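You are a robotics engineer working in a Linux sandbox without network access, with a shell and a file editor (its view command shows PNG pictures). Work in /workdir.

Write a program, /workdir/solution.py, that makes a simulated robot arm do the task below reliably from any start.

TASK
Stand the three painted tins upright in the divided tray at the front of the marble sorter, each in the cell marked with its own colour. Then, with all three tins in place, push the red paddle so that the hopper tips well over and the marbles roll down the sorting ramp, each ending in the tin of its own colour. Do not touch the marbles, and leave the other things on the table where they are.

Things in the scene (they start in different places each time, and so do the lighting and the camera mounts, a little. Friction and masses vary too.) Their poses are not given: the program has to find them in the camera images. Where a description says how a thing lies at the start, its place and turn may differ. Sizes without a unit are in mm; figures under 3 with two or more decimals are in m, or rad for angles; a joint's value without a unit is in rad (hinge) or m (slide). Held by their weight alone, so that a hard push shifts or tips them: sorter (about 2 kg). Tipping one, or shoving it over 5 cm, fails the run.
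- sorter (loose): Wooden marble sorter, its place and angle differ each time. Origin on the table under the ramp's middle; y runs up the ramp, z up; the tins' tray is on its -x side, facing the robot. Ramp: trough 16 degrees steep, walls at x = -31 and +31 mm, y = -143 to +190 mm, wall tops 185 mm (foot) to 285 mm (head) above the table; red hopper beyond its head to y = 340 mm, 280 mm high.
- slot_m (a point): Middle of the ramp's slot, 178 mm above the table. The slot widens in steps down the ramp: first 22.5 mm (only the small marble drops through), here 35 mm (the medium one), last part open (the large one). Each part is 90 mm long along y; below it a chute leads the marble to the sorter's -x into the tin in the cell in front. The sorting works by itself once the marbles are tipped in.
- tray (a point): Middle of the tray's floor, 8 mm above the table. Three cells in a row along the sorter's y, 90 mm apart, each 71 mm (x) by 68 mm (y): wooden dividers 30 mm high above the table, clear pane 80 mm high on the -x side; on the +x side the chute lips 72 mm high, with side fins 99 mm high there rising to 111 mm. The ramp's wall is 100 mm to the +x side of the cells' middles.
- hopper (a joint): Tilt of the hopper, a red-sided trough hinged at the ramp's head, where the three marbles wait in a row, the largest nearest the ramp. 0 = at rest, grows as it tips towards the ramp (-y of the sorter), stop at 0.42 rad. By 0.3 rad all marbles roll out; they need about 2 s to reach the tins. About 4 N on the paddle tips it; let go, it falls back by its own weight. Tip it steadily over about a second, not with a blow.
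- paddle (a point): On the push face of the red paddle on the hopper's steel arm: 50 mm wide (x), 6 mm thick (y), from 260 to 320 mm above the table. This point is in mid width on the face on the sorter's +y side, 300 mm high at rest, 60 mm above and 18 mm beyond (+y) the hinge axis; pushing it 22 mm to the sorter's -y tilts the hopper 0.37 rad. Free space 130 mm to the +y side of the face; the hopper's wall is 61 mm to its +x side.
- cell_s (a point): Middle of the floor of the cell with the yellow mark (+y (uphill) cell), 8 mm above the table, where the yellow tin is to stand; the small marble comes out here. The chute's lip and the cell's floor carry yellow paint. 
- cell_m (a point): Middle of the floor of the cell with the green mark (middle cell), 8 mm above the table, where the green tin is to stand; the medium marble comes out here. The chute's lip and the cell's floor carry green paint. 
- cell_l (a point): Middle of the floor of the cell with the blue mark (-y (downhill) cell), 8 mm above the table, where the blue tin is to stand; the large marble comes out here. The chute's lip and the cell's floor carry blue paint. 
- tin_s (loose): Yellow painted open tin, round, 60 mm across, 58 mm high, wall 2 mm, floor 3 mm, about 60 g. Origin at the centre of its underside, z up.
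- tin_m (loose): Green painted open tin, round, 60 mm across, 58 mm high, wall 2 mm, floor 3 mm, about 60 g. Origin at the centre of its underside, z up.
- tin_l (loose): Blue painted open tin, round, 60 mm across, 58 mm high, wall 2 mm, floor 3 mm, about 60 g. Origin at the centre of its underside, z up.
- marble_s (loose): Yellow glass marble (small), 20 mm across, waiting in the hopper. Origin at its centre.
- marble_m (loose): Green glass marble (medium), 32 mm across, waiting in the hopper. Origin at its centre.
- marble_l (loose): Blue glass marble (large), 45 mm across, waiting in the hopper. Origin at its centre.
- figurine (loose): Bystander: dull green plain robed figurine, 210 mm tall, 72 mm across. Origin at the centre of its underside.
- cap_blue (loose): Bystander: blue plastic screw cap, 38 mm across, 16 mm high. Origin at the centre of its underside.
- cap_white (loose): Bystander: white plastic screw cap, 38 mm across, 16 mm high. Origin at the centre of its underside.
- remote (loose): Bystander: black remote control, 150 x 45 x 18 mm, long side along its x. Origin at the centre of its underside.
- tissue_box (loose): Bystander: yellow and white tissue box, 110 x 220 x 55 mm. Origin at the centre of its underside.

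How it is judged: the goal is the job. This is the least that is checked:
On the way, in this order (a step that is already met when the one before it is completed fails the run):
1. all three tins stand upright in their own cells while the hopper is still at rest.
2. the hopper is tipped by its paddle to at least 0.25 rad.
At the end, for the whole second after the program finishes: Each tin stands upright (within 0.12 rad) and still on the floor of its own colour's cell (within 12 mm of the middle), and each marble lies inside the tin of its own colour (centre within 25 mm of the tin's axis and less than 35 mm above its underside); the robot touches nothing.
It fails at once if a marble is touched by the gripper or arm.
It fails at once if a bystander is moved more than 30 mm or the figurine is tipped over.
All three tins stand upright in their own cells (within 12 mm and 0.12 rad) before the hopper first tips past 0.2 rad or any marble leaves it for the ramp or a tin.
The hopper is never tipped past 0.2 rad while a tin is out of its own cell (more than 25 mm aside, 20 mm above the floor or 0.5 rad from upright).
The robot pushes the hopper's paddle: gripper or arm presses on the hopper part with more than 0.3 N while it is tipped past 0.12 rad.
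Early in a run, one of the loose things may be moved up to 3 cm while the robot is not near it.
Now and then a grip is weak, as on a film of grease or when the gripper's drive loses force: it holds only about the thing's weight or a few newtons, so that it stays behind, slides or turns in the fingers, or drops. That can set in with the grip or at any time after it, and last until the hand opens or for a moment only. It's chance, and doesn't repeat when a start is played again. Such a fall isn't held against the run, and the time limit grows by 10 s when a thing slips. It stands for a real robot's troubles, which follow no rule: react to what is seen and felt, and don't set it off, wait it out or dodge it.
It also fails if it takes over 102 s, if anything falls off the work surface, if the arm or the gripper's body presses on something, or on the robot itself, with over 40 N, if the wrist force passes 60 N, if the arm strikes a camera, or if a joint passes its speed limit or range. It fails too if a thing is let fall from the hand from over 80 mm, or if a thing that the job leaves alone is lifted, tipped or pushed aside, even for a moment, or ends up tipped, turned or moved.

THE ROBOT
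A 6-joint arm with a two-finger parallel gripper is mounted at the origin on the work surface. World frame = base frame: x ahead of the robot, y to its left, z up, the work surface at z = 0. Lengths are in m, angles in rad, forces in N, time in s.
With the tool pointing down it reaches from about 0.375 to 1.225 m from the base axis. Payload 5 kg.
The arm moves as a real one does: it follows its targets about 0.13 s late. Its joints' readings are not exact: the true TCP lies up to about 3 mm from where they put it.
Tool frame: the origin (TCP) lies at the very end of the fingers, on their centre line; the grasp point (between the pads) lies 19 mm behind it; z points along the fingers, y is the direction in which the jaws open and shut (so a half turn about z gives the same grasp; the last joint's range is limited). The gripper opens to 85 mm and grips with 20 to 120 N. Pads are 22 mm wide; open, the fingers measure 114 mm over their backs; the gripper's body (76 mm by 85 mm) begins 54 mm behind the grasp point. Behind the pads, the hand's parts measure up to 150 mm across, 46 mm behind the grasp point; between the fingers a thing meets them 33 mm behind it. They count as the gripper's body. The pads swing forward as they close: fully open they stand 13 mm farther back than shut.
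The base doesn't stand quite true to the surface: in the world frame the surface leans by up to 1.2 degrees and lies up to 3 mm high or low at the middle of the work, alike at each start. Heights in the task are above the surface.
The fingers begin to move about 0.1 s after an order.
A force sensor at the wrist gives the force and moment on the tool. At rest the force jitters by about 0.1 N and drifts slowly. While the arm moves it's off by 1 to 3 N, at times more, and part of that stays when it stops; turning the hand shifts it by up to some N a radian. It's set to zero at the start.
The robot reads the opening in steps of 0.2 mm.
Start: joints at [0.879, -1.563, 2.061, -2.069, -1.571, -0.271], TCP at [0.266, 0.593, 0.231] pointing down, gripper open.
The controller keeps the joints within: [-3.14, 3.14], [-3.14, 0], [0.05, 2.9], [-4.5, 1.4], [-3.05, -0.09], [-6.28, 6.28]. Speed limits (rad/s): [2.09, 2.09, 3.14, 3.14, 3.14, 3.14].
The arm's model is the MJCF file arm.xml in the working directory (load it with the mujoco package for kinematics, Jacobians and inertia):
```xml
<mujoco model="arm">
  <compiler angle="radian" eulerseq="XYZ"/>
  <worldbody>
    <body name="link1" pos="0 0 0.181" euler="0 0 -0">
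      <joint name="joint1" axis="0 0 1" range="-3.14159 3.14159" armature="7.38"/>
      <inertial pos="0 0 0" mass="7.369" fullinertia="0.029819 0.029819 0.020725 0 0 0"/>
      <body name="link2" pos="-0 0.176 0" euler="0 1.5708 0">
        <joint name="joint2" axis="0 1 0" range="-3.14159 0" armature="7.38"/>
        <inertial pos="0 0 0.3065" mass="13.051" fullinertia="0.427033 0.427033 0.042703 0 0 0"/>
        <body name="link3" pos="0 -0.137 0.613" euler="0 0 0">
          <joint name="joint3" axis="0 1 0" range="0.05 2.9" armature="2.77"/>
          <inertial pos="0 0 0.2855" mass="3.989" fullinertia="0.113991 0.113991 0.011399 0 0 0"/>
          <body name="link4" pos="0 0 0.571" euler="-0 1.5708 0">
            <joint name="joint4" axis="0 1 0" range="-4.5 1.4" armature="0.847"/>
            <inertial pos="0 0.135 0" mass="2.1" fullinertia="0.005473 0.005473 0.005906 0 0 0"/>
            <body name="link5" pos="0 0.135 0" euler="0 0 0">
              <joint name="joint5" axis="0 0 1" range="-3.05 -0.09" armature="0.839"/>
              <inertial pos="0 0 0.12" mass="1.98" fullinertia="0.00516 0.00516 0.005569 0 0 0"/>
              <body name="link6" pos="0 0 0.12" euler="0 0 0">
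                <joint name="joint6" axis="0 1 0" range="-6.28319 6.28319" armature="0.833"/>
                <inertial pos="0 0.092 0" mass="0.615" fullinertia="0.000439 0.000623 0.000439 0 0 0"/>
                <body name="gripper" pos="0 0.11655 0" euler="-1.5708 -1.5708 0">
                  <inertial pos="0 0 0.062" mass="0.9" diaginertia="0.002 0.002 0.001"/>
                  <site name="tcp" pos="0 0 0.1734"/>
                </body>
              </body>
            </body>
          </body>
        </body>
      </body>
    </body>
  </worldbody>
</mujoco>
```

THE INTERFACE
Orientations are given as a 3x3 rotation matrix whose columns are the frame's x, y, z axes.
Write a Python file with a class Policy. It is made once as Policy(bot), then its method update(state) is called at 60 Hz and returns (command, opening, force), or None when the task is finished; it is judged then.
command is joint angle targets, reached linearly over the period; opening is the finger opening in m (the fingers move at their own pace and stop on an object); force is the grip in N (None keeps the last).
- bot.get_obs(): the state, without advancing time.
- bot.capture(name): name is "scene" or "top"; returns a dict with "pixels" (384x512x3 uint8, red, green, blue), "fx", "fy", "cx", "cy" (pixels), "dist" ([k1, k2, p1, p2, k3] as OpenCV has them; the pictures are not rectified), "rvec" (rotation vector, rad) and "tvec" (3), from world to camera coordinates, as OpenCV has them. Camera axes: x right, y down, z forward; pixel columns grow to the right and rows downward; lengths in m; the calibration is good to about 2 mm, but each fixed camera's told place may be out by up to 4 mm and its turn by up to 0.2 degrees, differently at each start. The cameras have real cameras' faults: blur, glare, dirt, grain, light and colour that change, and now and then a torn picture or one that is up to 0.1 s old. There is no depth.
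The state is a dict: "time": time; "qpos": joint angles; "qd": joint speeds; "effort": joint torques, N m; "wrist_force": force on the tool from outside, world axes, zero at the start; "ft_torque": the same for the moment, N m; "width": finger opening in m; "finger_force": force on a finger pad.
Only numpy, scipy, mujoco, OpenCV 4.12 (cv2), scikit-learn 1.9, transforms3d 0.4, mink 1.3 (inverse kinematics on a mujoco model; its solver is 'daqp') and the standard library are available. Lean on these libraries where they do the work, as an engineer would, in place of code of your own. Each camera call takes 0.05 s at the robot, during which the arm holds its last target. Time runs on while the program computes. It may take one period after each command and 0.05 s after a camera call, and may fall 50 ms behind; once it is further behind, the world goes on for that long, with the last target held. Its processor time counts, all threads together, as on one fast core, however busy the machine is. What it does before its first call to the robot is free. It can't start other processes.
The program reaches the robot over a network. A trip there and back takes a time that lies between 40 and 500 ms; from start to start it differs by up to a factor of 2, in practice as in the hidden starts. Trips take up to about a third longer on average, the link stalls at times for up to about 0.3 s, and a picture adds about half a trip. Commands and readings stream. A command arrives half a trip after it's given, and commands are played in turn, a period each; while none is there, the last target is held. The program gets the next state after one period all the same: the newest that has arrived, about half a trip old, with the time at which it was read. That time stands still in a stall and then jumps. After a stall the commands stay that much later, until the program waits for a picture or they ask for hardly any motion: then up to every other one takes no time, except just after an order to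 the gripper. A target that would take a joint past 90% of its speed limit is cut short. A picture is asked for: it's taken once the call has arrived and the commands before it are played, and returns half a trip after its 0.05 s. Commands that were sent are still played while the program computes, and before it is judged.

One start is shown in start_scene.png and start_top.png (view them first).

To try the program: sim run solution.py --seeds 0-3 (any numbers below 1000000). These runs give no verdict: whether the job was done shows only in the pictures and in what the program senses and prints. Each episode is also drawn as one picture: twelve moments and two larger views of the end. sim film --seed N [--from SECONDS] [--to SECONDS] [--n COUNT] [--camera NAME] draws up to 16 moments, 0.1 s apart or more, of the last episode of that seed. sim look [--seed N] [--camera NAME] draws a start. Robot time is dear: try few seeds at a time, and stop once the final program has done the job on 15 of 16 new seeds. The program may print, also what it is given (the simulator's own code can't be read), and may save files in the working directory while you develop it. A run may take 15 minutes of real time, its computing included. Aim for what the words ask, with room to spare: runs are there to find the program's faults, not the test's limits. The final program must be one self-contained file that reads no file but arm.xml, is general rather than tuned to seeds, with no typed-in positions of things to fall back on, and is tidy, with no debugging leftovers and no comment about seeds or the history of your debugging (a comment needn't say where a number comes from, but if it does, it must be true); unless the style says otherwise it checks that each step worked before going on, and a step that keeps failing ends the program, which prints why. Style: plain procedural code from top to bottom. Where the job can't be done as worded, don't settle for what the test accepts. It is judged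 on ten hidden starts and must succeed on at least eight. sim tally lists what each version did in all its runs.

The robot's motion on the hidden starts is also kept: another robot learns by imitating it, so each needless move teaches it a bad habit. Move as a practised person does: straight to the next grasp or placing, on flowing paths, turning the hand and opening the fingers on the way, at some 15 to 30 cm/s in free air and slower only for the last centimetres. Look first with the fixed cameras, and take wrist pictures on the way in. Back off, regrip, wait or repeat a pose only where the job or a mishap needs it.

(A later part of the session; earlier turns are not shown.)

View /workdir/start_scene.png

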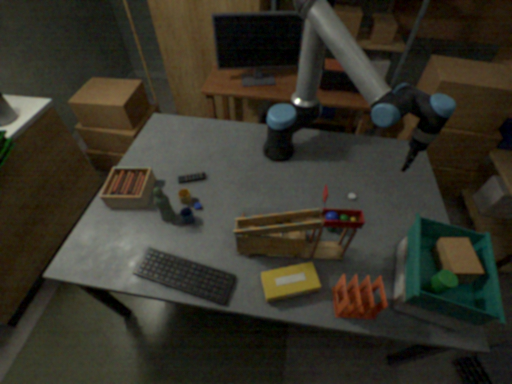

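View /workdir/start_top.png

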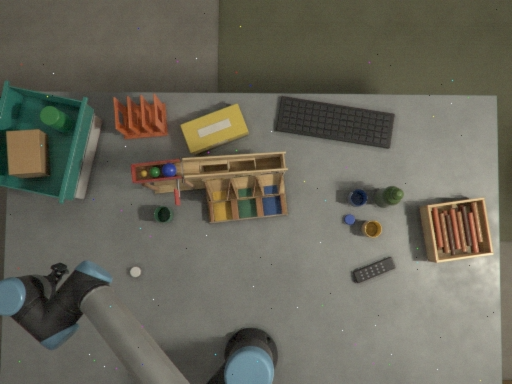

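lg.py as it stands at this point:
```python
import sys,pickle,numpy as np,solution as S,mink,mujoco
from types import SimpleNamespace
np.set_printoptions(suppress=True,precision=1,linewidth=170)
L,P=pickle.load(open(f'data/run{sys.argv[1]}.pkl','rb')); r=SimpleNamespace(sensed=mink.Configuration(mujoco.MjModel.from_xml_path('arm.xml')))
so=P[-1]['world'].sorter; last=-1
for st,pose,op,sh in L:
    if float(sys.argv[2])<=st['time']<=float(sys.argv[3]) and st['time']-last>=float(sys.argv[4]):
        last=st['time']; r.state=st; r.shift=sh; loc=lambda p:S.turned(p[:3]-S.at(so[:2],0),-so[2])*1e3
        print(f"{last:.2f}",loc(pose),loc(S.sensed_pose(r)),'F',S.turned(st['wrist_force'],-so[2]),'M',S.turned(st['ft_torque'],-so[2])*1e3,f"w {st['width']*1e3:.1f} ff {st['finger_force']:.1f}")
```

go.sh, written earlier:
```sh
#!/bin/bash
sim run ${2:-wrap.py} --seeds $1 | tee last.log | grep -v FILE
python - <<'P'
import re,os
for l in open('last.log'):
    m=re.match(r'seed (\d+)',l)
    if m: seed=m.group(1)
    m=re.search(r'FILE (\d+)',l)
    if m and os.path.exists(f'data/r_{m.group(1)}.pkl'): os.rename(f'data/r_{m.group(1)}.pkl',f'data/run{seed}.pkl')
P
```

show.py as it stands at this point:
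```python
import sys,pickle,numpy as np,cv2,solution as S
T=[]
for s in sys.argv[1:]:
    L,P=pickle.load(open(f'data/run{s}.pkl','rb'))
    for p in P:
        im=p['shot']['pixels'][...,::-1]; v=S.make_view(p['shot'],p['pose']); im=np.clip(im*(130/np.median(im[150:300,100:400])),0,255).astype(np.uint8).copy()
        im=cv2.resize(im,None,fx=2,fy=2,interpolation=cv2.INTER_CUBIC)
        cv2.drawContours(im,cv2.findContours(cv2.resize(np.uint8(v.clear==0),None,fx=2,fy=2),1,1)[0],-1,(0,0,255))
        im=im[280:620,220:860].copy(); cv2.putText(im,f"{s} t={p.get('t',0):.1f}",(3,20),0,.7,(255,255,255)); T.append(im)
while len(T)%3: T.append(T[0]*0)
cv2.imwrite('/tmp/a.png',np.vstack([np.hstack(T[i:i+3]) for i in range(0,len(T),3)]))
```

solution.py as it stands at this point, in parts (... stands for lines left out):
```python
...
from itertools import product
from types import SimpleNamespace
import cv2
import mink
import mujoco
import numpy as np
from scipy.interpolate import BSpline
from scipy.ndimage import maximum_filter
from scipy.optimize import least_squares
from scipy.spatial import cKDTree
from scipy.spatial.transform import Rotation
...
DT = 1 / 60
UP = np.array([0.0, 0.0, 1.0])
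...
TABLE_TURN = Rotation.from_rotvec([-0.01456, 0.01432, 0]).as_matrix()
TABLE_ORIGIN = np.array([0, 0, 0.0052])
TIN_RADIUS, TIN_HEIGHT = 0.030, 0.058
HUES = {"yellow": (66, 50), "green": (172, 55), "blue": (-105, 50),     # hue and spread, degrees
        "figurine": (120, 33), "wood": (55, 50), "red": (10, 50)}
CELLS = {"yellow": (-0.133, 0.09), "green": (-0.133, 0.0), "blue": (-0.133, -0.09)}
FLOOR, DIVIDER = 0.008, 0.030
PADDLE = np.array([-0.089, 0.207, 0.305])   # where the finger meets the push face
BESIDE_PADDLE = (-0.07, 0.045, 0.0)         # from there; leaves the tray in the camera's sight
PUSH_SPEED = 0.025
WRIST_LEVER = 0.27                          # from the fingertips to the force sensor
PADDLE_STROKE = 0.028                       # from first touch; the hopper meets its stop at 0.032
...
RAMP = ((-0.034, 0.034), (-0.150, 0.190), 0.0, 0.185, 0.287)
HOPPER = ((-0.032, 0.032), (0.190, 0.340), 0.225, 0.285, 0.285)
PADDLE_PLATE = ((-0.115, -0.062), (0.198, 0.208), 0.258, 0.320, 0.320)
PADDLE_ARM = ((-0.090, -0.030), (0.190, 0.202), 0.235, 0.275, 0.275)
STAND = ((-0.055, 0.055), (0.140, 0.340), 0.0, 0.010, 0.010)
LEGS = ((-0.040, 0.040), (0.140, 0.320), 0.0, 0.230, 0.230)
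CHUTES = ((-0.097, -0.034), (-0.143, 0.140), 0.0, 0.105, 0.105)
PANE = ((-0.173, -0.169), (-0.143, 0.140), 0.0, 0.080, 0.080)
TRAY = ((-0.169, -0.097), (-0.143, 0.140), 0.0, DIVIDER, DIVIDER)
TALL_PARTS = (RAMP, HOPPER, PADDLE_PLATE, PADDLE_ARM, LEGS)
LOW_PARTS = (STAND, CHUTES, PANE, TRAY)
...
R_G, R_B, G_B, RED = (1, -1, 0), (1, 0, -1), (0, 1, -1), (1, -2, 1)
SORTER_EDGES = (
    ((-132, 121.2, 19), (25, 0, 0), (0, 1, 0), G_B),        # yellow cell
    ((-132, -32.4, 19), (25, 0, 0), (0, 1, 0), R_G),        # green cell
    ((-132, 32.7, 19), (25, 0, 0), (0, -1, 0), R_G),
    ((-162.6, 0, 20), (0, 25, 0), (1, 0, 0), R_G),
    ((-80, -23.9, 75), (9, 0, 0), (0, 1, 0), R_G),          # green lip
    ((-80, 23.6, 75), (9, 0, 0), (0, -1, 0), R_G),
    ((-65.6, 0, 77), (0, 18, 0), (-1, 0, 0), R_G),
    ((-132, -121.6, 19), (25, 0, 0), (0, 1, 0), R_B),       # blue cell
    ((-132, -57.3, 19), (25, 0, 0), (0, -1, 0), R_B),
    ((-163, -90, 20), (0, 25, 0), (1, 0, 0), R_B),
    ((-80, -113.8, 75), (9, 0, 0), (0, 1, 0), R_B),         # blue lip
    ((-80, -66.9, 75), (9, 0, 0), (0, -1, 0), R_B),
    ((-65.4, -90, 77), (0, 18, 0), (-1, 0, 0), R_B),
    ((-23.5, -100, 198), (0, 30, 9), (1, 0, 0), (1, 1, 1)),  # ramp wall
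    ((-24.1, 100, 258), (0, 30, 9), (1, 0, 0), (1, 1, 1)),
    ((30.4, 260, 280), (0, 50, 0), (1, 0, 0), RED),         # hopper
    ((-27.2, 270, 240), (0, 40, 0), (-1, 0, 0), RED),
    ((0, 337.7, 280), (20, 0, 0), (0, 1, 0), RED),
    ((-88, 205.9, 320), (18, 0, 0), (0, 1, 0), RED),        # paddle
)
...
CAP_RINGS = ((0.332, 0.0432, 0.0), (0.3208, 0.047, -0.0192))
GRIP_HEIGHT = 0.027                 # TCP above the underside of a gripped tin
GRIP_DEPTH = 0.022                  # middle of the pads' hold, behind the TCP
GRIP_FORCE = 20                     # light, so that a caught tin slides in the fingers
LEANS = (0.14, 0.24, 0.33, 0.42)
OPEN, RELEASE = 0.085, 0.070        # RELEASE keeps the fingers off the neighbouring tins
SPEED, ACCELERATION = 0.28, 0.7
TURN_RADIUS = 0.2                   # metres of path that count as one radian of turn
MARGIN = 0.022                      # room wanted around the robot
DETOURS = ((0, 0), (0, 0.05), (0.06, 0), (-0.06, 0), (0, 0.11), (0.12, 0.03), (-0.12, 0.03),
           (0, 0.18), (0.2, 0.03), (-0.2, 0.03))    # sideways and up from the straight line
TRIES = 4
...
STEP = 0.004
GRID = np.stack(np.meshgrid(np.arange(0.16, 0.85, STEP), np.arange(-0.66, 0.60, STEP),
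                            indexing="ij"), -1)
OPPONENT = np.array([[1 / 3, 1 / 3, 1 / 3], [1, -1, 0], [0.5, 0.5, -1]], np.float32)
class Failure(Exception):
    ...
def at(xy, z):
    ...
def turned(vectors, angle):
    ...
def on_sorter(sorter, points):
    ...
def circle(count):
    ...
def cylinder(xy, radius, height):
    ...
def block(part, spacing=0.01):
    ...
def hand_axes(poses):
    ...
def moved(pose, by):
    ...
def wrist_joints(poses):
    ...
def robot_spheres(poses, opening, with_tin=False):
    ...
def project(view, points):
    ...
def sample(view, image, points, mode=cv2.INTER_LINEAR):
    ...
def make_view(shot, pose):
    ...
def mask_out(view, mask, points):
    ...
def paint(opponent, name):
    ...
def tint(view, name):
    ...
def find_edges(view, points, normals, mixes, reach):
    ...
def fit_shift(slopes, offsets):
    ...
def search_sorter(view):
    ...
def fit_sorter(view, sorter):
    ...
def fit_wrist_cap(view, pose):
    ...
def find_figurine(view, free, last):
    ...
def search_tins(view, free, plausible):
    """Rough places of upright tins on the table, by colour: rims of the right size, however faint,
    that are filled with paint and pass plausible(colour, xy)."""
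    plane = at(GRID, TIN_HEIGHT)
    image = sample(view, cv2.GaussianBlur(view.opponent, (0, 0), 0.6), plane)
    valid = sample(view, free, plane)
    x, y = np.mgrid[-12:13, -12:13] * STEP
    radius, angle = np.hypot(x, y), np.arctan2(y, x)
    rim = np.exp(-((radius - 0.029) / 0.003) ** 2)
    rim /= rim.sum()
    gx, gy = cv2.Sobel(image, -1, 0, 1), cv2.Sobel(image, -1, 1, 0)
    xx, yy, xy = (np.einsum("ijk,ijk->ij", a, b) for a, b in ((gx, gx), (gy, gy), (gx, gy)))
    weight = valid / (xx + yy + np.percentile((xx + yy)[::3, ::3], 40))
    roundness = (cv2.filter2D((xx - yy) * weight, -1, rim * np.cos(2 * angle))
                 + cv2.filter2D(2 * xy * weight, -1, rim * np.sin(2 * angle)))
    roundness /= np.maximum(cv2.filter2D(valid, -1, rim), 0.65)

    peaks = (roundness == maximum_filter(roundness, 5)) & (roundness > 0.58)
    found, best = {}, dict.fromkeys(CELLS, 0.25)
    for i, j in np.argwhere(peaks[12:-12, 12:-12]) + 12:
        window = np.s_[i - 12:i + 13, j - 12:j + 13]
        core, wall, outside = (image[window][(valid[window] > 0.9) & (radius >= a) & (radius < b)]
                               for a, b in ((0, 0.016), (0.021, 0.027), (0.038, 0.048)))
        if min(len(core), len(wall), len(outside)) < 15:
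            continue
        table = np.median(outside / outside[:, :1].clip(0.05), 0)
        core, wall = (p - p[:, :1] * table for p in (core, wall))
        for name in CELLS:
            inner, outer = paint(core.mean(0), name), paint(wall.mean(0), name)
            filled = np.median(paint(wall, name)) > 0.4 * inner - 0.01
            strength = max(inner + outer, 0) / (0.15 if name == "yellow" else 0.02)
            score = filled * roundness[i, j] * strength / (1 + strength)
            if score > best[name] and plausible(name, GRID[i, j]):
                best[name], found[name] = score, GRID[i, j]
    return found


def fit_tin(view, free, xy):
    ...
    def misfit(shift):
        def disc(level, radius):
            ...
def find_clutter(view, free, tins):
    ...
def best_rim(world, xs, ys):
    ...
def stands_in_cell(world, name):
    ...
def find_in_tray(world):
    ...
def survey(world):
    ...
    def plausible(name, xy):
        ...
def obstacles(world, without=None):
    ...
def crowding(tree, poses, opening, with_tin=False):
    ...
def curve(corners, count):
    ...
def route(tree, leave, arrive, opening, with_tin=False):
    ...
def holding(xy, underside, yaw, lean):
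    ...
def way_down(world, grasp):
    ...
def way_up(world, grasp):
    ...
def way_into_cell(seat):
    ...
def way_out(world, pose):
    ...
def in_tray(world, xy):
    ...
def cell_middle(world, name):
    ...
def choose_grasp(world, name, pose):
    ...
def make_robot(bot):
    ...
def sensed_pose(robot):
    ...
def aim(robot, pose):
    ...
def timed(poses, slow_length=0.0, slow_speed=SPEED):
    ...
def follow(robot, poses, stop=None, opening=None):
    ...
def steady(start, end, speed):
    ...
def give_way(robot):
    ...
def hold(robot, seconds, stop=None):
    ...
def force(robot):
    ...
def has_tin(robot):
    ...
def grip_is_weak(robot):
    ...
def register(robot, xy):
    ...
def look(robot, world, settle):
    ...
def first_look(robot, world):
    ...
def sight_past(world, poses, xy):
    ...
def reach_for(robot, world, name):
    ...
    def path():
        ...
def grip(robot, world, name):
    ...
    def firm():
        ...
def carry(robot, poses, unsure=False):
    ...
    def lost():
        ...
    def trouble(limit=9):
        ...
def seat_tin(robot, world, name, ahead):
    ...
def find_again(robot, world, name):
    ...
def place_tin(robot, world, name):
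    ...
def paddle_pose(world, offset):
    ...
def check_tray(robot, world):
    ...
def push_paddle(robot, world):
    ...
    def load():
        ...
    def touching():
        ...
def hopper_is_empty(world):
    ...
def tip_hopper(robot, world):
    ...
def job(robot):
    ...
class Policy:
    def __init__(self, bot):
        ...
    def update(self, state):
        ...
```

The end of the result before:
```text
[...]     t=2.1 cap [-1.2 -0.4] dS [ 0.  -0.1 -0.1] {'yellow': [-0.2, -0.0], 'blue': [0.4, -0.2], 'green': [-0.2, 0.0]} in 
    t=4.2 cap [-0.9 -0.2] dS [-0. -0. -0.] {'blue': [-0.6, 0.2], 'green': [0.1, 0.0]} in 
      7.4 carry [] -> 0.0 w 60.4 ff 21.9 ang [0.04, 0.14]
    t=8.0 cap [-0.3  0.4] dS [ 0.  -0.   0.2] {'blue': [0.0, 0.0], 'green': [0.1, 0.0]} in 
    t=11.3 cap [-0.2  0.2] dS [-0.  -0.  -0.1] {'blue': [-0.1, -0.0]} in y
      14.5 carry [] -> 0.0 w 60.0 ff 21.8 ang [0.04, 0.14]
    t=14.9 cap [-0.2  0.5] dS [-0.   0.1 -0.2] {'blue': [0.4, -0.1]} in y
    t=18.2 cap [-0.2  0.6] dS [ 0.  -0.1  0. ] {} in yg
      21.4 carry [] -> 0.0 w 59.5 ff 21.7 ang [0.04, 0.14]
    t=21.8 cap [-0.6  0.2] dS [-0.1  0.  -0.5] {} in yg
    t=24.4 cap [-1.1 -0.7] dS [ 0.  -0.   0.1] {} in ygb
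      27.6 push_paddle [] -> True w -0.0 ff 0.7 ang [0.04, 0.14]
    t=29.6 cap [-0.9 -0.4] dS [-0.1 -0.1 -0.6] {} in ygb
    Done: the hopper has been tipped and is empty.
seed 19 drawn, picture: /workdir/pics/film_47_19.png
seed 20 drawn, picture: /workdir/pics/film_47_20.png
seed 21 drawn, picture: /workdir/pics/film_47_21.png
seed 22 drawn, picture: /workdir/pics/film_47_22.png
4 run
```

```bash
cd /workdir; sed -i 's/(roundness > 0.58)/(roundness > 0.5)/' solution.py; python lg.py 21 4 8 .15 | cut -c1-8,75-; cat wrap.py > drop.py; cat >> drop.py <<'E'
_carry=S.carry; N=[0]
def carry(robot,poses,unsure=False):
    N[0]+=1; g=_carry(robot,poses,unsure); end=poses[-1]; k=None
    mode={1:'table',3:'cell',4:'edge'}.get(N[0])
    while True:
        try: next(g)
        except StopIteration as e: return e.value
        p=robot.pose; d=np.linalg.norm(p[:2]-end[:2])
        if k is None and (mode=='table' and p[2]>.085 or mode=='cell' and d<.001 and p[2]<.09 or mode=='edge' and d<.085): k=0; print('DROP',mode,round(robot.state['time'],1),p[:3].round(3).tolist())
        if k is not None: k+=1; robot.opening=.066 if k<18 else 0.
        yield
S.carry=carry
E
./go.sh 1-3 drop.py | grep -v -e reach_for -e ' grip ' | cut -c1-150
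```

```text
4.02 [-241.2 354.  -18.8] w 60.2 ff 20.5
4.17 [-27  70.9   7. ] w 60.2 ff 21.2
4.34 [-239.  299.1   1.4] w 60.2 ff 21.8
4.50 [-231.4 283.6 -17.2] w 60.2 ff 21.8
4.65 [-216.8 371.8  18.6] w 58.1 ff 28.9
4.83 [-281.8 333.9  16.3] w 58.1 ff 28.9
4.99 [-257.  295.    8.8] w 58.1 ff 28.9
5.14 [-239.9 291.1  -4.2] w 58.1 ff 28.9
5.31 [-236.5 295.9   1.8] w 58.1 ff 28.9
5.46 [-12 277.9  -8.3] w 58.1 ff 28.9
5.62 [-136.8 288.2  11.2] w 58.1 ff 28.9
5.78 [-132.9 294.4  -0.7] w 58.1 ff 28.9
5.94 [-128.3 282.1  -0.6] w 58.1 ff 28.9
6.09 [-13 282.3  -8. ] w 58.1 ff 28.9
6.26 [-1133.7  222.4  -16.6] w 58.1 ff 28.9
6.42 [-1121.1  209.5  -19.2] w 58.1 ff 28.9
6.58 [-1-1.3 287.6  -1.2] w 58.1 ff 28.9
6.73 [-133.3 296.5   2.8] w 58.1 ff 28.9
6.89 [-138.9 294.    2. ] w 58.1 ff 28.9
7.06 [-139.4 283.8  12. ] w 58.1 ff 28.9
7.21 [-121.5 279.1  -1.4] w 58.1 ff 28.9
7.37 [-125.3 320.2  -0.8] w 58.1 ff 28.9
7.53 [-136.3 296.8  14.9] w 58.1 ff 28.9
7.68 [-136.2 289.4   4.7] w 58.1 ff 28.9
7.83 [-132.  305.2 -12.6] w 58.1 ff 28.9
7.99 [-125.9 291.4  -2.9] w 58.1 ff 28.9
seed 1: ran (46.78 s, 0.4 s of it while the program computed)
  peaks (forces smoothed over 0.04 s; joint_speed as a share of its limit): {'wrist_N': 47.58, 'joint_speed': 0.41}
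  printed:
    t=0.3 cap None dS None {'green': [0.468, -0.386], 'blue': [0.402, 0.376], 'yellow': [0.481, -0.238]} in 
    t=2.0 cap [-5.1  6.6] dS [-0.  -0.  -0.4] {'green': [0.0, 0.0], 'blue': [-0.1, 0.0], 'yellow': [0.0, -0.0]} in 
    t=4.1 cap [-5.2  7.5] dS [-0. -0. -0.] {'green': [-0.0, 0.0], 'yellow': [-9.4, -18.2]} in 
    DROP table 4.7 [0.395, 0.367, 0.085]
      5.3 carry [] -> None w 51.7 ff 0.0 ang [0.13, 0.14]
    The blue tin slipped.
    t=6.9 cap [-4.2  7.3] dS [-0.1 -0.  -0. ] {'green': [0.1, 0.0], 'yellow': [0.0, -0.0], 'blue': [0.398, 0.358]} in 
    t=9.3 cap [-5.2  7.3] dS [0. 0. 0.] {'green': [-0.0, -0.0], 'yellow': [-0.0, 0.0]} in 
      13.1 carry [] -> 0.0 w 59.1 ff 21.7 ang [0.13, 0.14]
    t=13.5 cap [-4.1  9.1] dS [0.1 0.1 0.4] {'green': [-0.0, -0.0], 'yellow': [-0.0, -0.0]} in 
    t=16.5 cap [-3.5 10.2] dS [-0.1  0.  -0. ] {'green': [-0.1, -0.0]} in b
    DROP cell 19.3 [0.446, 0.177, 0.089]
      20.0 carry [] -> None w 52.8 ff 0.0 ang [0.13, 0.14]
    The yellow tin slipped.
    t=22.1 cap [-4.3  7.1] dS [ 6.4 -7.6 25.5] {'green': [0.1, -0.0]} in b
    t=25.8 cap [-2.8 11.1] dS [ 0.   0.  -0.1] {} in yb
    DROP edge 27.7 [0.464, -0.008, 0.153]
      28.3 carry [] -> None w 50.4 ff 0.0 ang [0.16, 0.14]
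    The green tin slipped.
    t=30.4 cap [-4.4  6.5] dS [-0.  -0.  -0.3] {'green': [0.322, 0.463]} in yb
    t=33.2 cap [-5.4  6.4] dS [ 0.  -0.  -0.4] {} in yb
    t=35.9 cap [-4.6  5.8] dS [-0.  -0.1 -0.6] {'green': [0.321, 0.463]} in yb
    t=37.9 cap [-5.3  6.6] dS [ 0.   0.  -0.5] {} in yb
    t=40.6 cap [-5.2  5.5] dS [-0.   0.  -0.1] {'green': [0.321, 0.463]} in yb
    t=42.6 cap [-5.1  6.5] dS [-0.  -0.  -0.3] {} in yb
    t=45.4 cap [-5.1  5.6] dS [ 0.  -0.   0.3] {'green': [0.337, 0.466]} in yb
    Stopped: the green tin did not get into its cell in 4 tries.
seed 2: ran (21.77 s, 0.08 s of it while the program computed)
  peaks (forces smoothed over 0.04 s; joint_speed as a share of its limit): {'wrist_N': 8.55, 'joint_speed': 0.47}
  printed:
    t=0.2 cap None dS None {'green': [0.407, 0.202], 'blue': [0.501, -0.38], 'yellow': [0.607, -0.247]} in 
    t=2.4 cap [4.3 0.8] dS [ 0.1 -0.1  0.4] {'green': [9.4, 26.8], 'blue': [0.0, -0.0], 'yellow': [0.2, 0.1]} in 
    t=4.3 cap [5.  0.3] dS [ 0. -0. -0.] {'blue': [-0.0, 0.1], 'yellow': [-0.1, 0.1]} in 
    DROP table 4.8 [0.412, 0.22, 0.087]
      5.3 carry [] -> None w 52.8 ff 0.0 ang [-0.12, 0.14]
    The green tin slipped.
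    t=6.9 cap [5.  1.1] dS [-0. -0. -0.] {'blue': [0.0, -0.1], 'yellow': [-0.1, 0.1], 'green': [0.417, 0.217]} in 
    t=9.2 cap [4.9 0.5] dS [-0. -0. -0.] {'blue': [0.0, 0.0], 'yellow': [0.1, -0.1]} in 
      9.4 carry [] -> None w 58.3 ff 9.8 ang [-0.12, 0.14]
    The green tin slipped.
    t=11.4 cap [4.3 0.2] dS [ 0.  -0.   0.3] {'blue': [-0.0, -0.1], 'yellow': [0.1, -0.1], 'green': [0.417, 0.219]} in 
    t=13.3 cap [5.  0.8] dS [0.1 0.  0.1] {'blue': [-0.0, -0.1], 'yellow': [-0.1, 0.1]} in 
    DROP cell 15.5 [0.496, -0.0, 0.089]
      16.0 carry [] -> None w 51.7 ff 0.0 ang [-0.12, 0.14]
    The green tin slipped.
    t=18.1 cap [5.4 1.6] dS [-0.  -0.1 -0.2] {'blue': [-0.0, 0.0], 'yellow': [0.1, -0.0]} in 
    t=19.3 cap [5.  1.2] dS [0.1 0.  0.2] {'blue': [0.1, -0.1], 'yellow': [0.1, 0.2]} in 
    t=20.4 cap [5.3 1.1] dS [-0.1  0.   0. ] {'blue': [-0.0, 0.1], 'yellow': [-0.1, -0.0]} in 
    Stopped: the green tin is not standing anywhere in sight.
seed 3: ran (24.6 s, 0.49 s of it while the program computed)
  peaks (forces smoothed over 0.04 s; joint_speed as a share of its limit): {'wrist_N': 5.67, 'joint_speed': 0.38}
  printed:
    t=0.3 cap None dS None {'yellow': [0.411, -0.329], 'blue': [0.506, -0.214], 'green': [0.511, 0.282]} in 
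    t=2.5 cap [-0.8 -2.8] dS [ 0.  -0.  -0.3] {'yellow': [0.0, 0.0], 'blue': [-0.0, -0.0], 'green': [0.0, 0.0]} in 
    t=4.5 cap [-0.5 -2.9] dS [-0.  -0.1  0.1] {'yellow': [-20.1, 0.7], 'blue': [-0.0, 0.1]} in 
    DROP table 5.1 [0.501, 0.275, 0.086]
      5.7 carry [] -> None w 52.8 ff 0.0 ang [0.02, 0.14]
    The green tin slipped.
    t=7.3 cap [-0.2 -2.2] dS [-0.   0.   0.1] {'yellow': [0.0, -0.0], 'blue': [0.0, -0.0], 'green': [0.497, 0.275]} in 
    t=9.7 cap [-0.3 -2.8] dS [-0.  0.  0.] {'yellow': [-0.0, 0.0], 'blue': [-0.0, 0.0]} in 
      13.2 carry [] -> 0.0 w 59.1 ff 21.7 ang [0.02, 0.14]
    t=13.6 cap [ 0.6 -1.8] dS [ 0.1  0.1 -0.1] {'yellow': [0.0, -0.0], 'blue': [-0.0, 0.0]} in 
    t=16.5 cap [ 0.7 -1.5] dS [ 0.1 -0.  -0.2] {'yellow': [-0.1, -0.0]} in g
    DROP cell 18.2 [0.518, -0.077, 0.09]
      18.8 carry [] -> None w 52.8 ff 0.0 ang [0.02, 0.14]
    The blue tin slipped.
    t=20.9 cap [ 0.8 -1.4] dS [-0.1 -0.  -0.1] {'yellow': [0.0, 0.0]} in g
    t=22.0 cap [ 0.6 -1.2] dS [-0.1 -0.   0. ] {'yellow': [0.0, 0.1]} in g
    t=23.2 cap [ 1.  -1.6] dS [-0.  0.  0.] {'yellow': [0.0, 0.0]} in g
    Stopped: the blue tin is not standing anywhere in sight.
seed 1 drawn, picture: /workdir/pics/film_50_1.png
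seed 2 drawn, picture: /workdir/pics/film_50_2.png
seed 3 drawn, picture: /workdir/pics/film_50_3.png
3 run
```

```bash
cd /workdir; cat > t9.py <<'E'
import pickle,numpy as np,cv2,sys
T=[]
for a in sys.argv[1:]:
    s,t=a.split('@'); P=pickle.load(open(f'data/run{s}.pkl','rb'))[1]; p=min(P,key=lambda p:abs(p['t']-float(t))); im=p['shot']['pixels'][...,::-1]
    im=np.clip(im*(150/np.median(im[150:300,100:400])),0,255).astype(np.uint8)[150:300,110:330]; im=cv2.resize(im,None,fx=3,fy=3,interpolation=cv2.INTER_CUBIC); cv2.putText(im,a,(3,20),0,.7,(255,255,255)); T.append(im)
while len(T)%3: T.append(T[0]*0)
cv2.imwrite('/tmp/a.png',np.vstack([np.hstack(T[i:i+3]) for i in range(0,len(T),3)]))
E
python t9.py 1@16.5 1@22.1 1@30.4 1@35.9 2@20.4 3@23.2; python lg.py 1 19.2 21.5 .07; python lg.py 3 18 19.6 .07
```

View /tmp/a.png

```text
19.20 [-132.8  101.6   97.6] [-132.9  101.6  117.5] F [-2.  -0.2 -1.2] M [ 36.  296.9  -9.7] w 59.5 ff 21.8
19.28 [-132.8  101.6   92.2] [-132.9  101.6  111.1] F [-0.6  0.  -1.6] M [ 33.8 284.6  -8.6] w 59.5 ff 21.8
19.36 [-132.8  101.6   87.8] [-132.9  101.6  106.1] F [-1.2  0.  -1.3] M [ 27.7 291.   -5.1] w 59.5 ff 21.8
19.43 [-132.8  101.6   82.4] [-132.8  101.6  101.1] F [-1.4  0.1 -0.7] M [ 30.5 284.6  -6.1] w 59.5 ff 21.8
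19.52 [-132.8  101.6   77. ] [-132.8  101.6   95.7] F [-1.5  0.5 -0.7] M [ 25.  279.9  -6. ] w 59.5 ff 21.8
19.60 [-132.8  101.6   71.6] [-132.8  101.6   90.3] F [-2.  -0.   0.6] M [ 34.8 286.   -5.4] w 61.0 ff 0.0
19.68 [-132.8  101.6   66.2] [-132.8  101.6   84.9] F [-2.9 -0.3  0.1] M [ 31.9 246.4 -16. ] w 65.9 ff 0.0
19.77 [-132.8  101.6   64.6] [-132.8  101.6   79.5] F [-1.  -0.7 -0.3] M [ 25.9 259.5  -9.1] w 65.9 ff 0.0
19.85 [-132.8  101.6   63.9] [-132.8  101.6   74.1] F [-1.5 -0.1 -0.4] M [ 29.3 262.4  -7.7] w 65.9 ff 0.0
19.93 [-132.8  101.6   63.2] [-132.8  101.6   68.9] F [-1.6 -0.1 -1. ] M [ 30.7 255.5  -2.1] w 57.8 ff 0.0
20.02 [-132.8  101.6   63.1] [-132.9  101.6   65.6] F [-1.7  0.4 -0.8] M [ 20.5 261.9 -11.2] w 44.1 ff 0.0
20.10 [-132.8  101.6   63.1] [-132.3  102.2   64.9] F [-8.2 16.2 31.3] M [4894.7 1132.8  567.1] w 32.9 ff 16.5
20.19 [-132.8  101.6   63.1] [-130.8  102.2   65.3] F [-6.9 21.2 45.1] M [6206.   373.4  721.2] w 19.2 ff 22.6
20.27 [-132.8  101.6   63.4] [-130.4  101.6   65.3] F [-3.3  1.6 31.9] M [673.5 -90.5  49.8] w 21.3 ff 16.1
20.35 [-132.8  101.6   66.6] [-131.1  101.5   64.6] F [-1.7  1.7 12.6] M [694.1  25.3  49.9] w 33.8 ff 6.4
20.43 [-132.8  101.6   72.8] [-132.3  101.6   63.6] F [-0.8  0.6 -1. ] M [ 31.6 310.5  -7.4] w 44.8 ff 0.0
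20.50 [-132.8  101.6   85. ] [-132.8  101.6   63.3] F [-1.3  0.1 -0.5] M [ 34.2 280.   -9.4] w 56.1 ff 0.0
20.58 [-132.8  101.6  102. ] [-133.   101.7   64.9] F [-1.9 -0.7 -0.9] M [ 22.2 276.4  -8.5] w 68.0 ff 0.0
20.67 [-132.8  101.6  123.8] [-133.   101.7   70.2] F [-2.   0.1 -0.9] M [ 34.  274.6 -16.2] w 69.9 ff 0.0
20.75 [-133.1  101.7  145.1] [-133.   101.7   80.1] F [-1.7  0.1 -2. ] M [ 33.6 279.2 -17.8] w 69.9 ff 0.0
20.83 [-137.4  102.4  160.9] [-132.9  101.6   94.8] F [-1.8 -0.9 -0.5] M [ 30.7 280.1  -2.2] w 69.9 ff 0.0
20.92 [-146.1  103.7  169.9] [-132.7  101.6  114.1] F [-2.7 -1.5 -1.4] M [ 30.5 272.5 -10.2] w 69.9 ff 0.0
20.99 [-156.6  105.4  173. ] [-132.6  101.6  133. ] F [-0.9  0.3 -0.3] M [ 16.7 174.2  -6. ] w 69.9 ff 0.0
21.07 [-174.7  108.2  173.1] [-134.6  101.9  149.7] F [-1.  -0.4  1.5] M [ 12.  115.4  -8.7] w 69.9 ff 0.0
21.15 [-196.5  111.7  173.1] [-140.6  102.8  163. ] F [-0.1  0.3 -0.2] M [  6.  102.7  -5.7] w 69.9 ff 0.0
21.24 [-214.9  114.6  173.1] [-152.7  104.7  170.6] F [-0.9 -0.5 -0.1] M [ 5.2 96.3  1.3] w 69.9 ff 0.0
21.32 [-228.5  116.7  173.1] [-167.2  107.   172.7] F [-1.4 -0.7 -0.3] M [ -3.7 103.4  -8.9] w 69.9 ff 0.0
21.39 [-235.9  117.9  173.1] [-184.9  109.8  173.3] F [-2.4 -0.2 -0.2] M [ 26.4 267.1   2.6] w 69.9 ff 0.0
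21.47 [-240.6  118.6  173.1] [-202.4  112.6  173.4] F [-2.1 -0.5  0.1] M [ 37.  359.3  -9. ] w 69.9 ff 0.0
18.00 [-129.6  -90.   103.9] [-129.6  -90.3  126.9] F [ 0.9 -0.6 -1.4] M [ 36.8 299.5 -12.2] w 58.1 ff 22.1
18.07 [-129.6  -90.    99.6] [-129.7  -90.   118.8] F [-0.3 -0.1 -1.7] M [ 17.9 283.7  -9.5] w 58.1 ff 22.1
18.16 [-129.6  -90.    94.2] [-129.7  -90.   112.1] F [ 0.6 -2.  -0.9] M [ 10.  291.8  -6.5] w 58.1 ff 22.1
18.23 [-129.6  -90.    88.7] [-129.6  -90.   107. ] F [ 0.8 -0.8 -0.8] M [ 17.9 278.8  -7.4] w 58.1 ff 22.1
18.31 [-129.6  -90.    84.4] [-129.6  -90.   102. ] F [ 0.5  0.2 -0.3] M [  9.5 281.1 -13.6] w 58.1 ff 22.1
18.38 [-129.6  -90.    79. ] [-129.6  -90.    97.1] F [-0.1 -0.8 -0.4] M [ 10.3 283.5 -11.4] w 58.1 ff 22.1
18.47 [-129.6  -90.    73.6] [-129.6  -90.    91.7] F [-0.4  0.  -0.7] M [ 27.  279.1  -5.2] w 58.7 ff 0.4
18.54 [-129.6  -90.    69.2] [-129.6  -90.    86.9] F [ 0.6 -0.1 -0. ] M [ 16.7 253.8 -10.8] w 65.7 ff 0.0
18.62 [-129.6  -90.    65.7] [-129.6  -90.    81.5] F [ 0.4 -0.1  0. ] M [ 23.2 260.   -2.5] w 65.9 ff 0.0
18.71 [-129.6  -90.    65.1] [-129.6  -90.    76.1] F [-0.2 -0.1 -1.3] M [ 15.1 256.7  -8.4] w 65.9 ff 0.0
18.79 [-129.6  -90.    64.4] [-129.5  -90.    70.7] F [ 0.4 -0.3 -0.9] M [  3.7 244.3 -17.3] w 60.2 ff 0.0
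18.88 [-129.6  -90.    64.1] [-129.7  -90.    67.1] F [-0.1 -0.1 -0.9] M [ 14.8 258.2  -0.4] w 47.9 ff 0.0
18.96 [-129.6  -90.    64.1] [-129.7  -90.    65.5] F [ 0.3 -0.4 -0.3] M [ 16.  257.6 -11.8] w 35.3 ff 0.0
19.04 [-129.6  -90.    64.1] [-129.6  -90.    64.6] F [ 0.1 -0.7 -0.5] M [ 12.4 256.2  -6.8] w 22.8 ff 0.0
19.12 [-129.6  -90.    64.1] [-129.6  -90.    64.2] F [-0.1 -0.5 -0.3] M [ 15.5 260.3 -13.4] w 23.6 ff 0.0
19.21 [-129.6  -90.    66.6] [-129.6  -90.    64.1] F [ 0.1 -0.3 -0.1] M [ 83.3 273.1  -4.4] w 35.9 ff 0.1
19.29 [-129.6  -90.    73.9] [-129.6  -90.    64.1] F [-0.1 -0.9 -1.1] M [ 12.3 286.  -11.4] w 43.7 ff 19.9
19.38 [-129.6  -90.    86. ] [-129.7  -89.9   64.3] F [-0.2 -0.9 -1.3] M [ 11.  294.2  -6.9] w 43.7 ff 19.9
19.46 [-129.6  -90.   103. ] [-129.8  -89.9   66.5] F [-0.  -0.7 -2.3] M [ 17.8 298.7 -10.5] w 43.7 ff 19.9
19.53 [-129.6  -90.   124.8] [-129.9  -89.8   71.9] F [ 1.  -0.9 -2.1] M [  7.7 307.3 -10.5] w 43.7 ff 19.9
```

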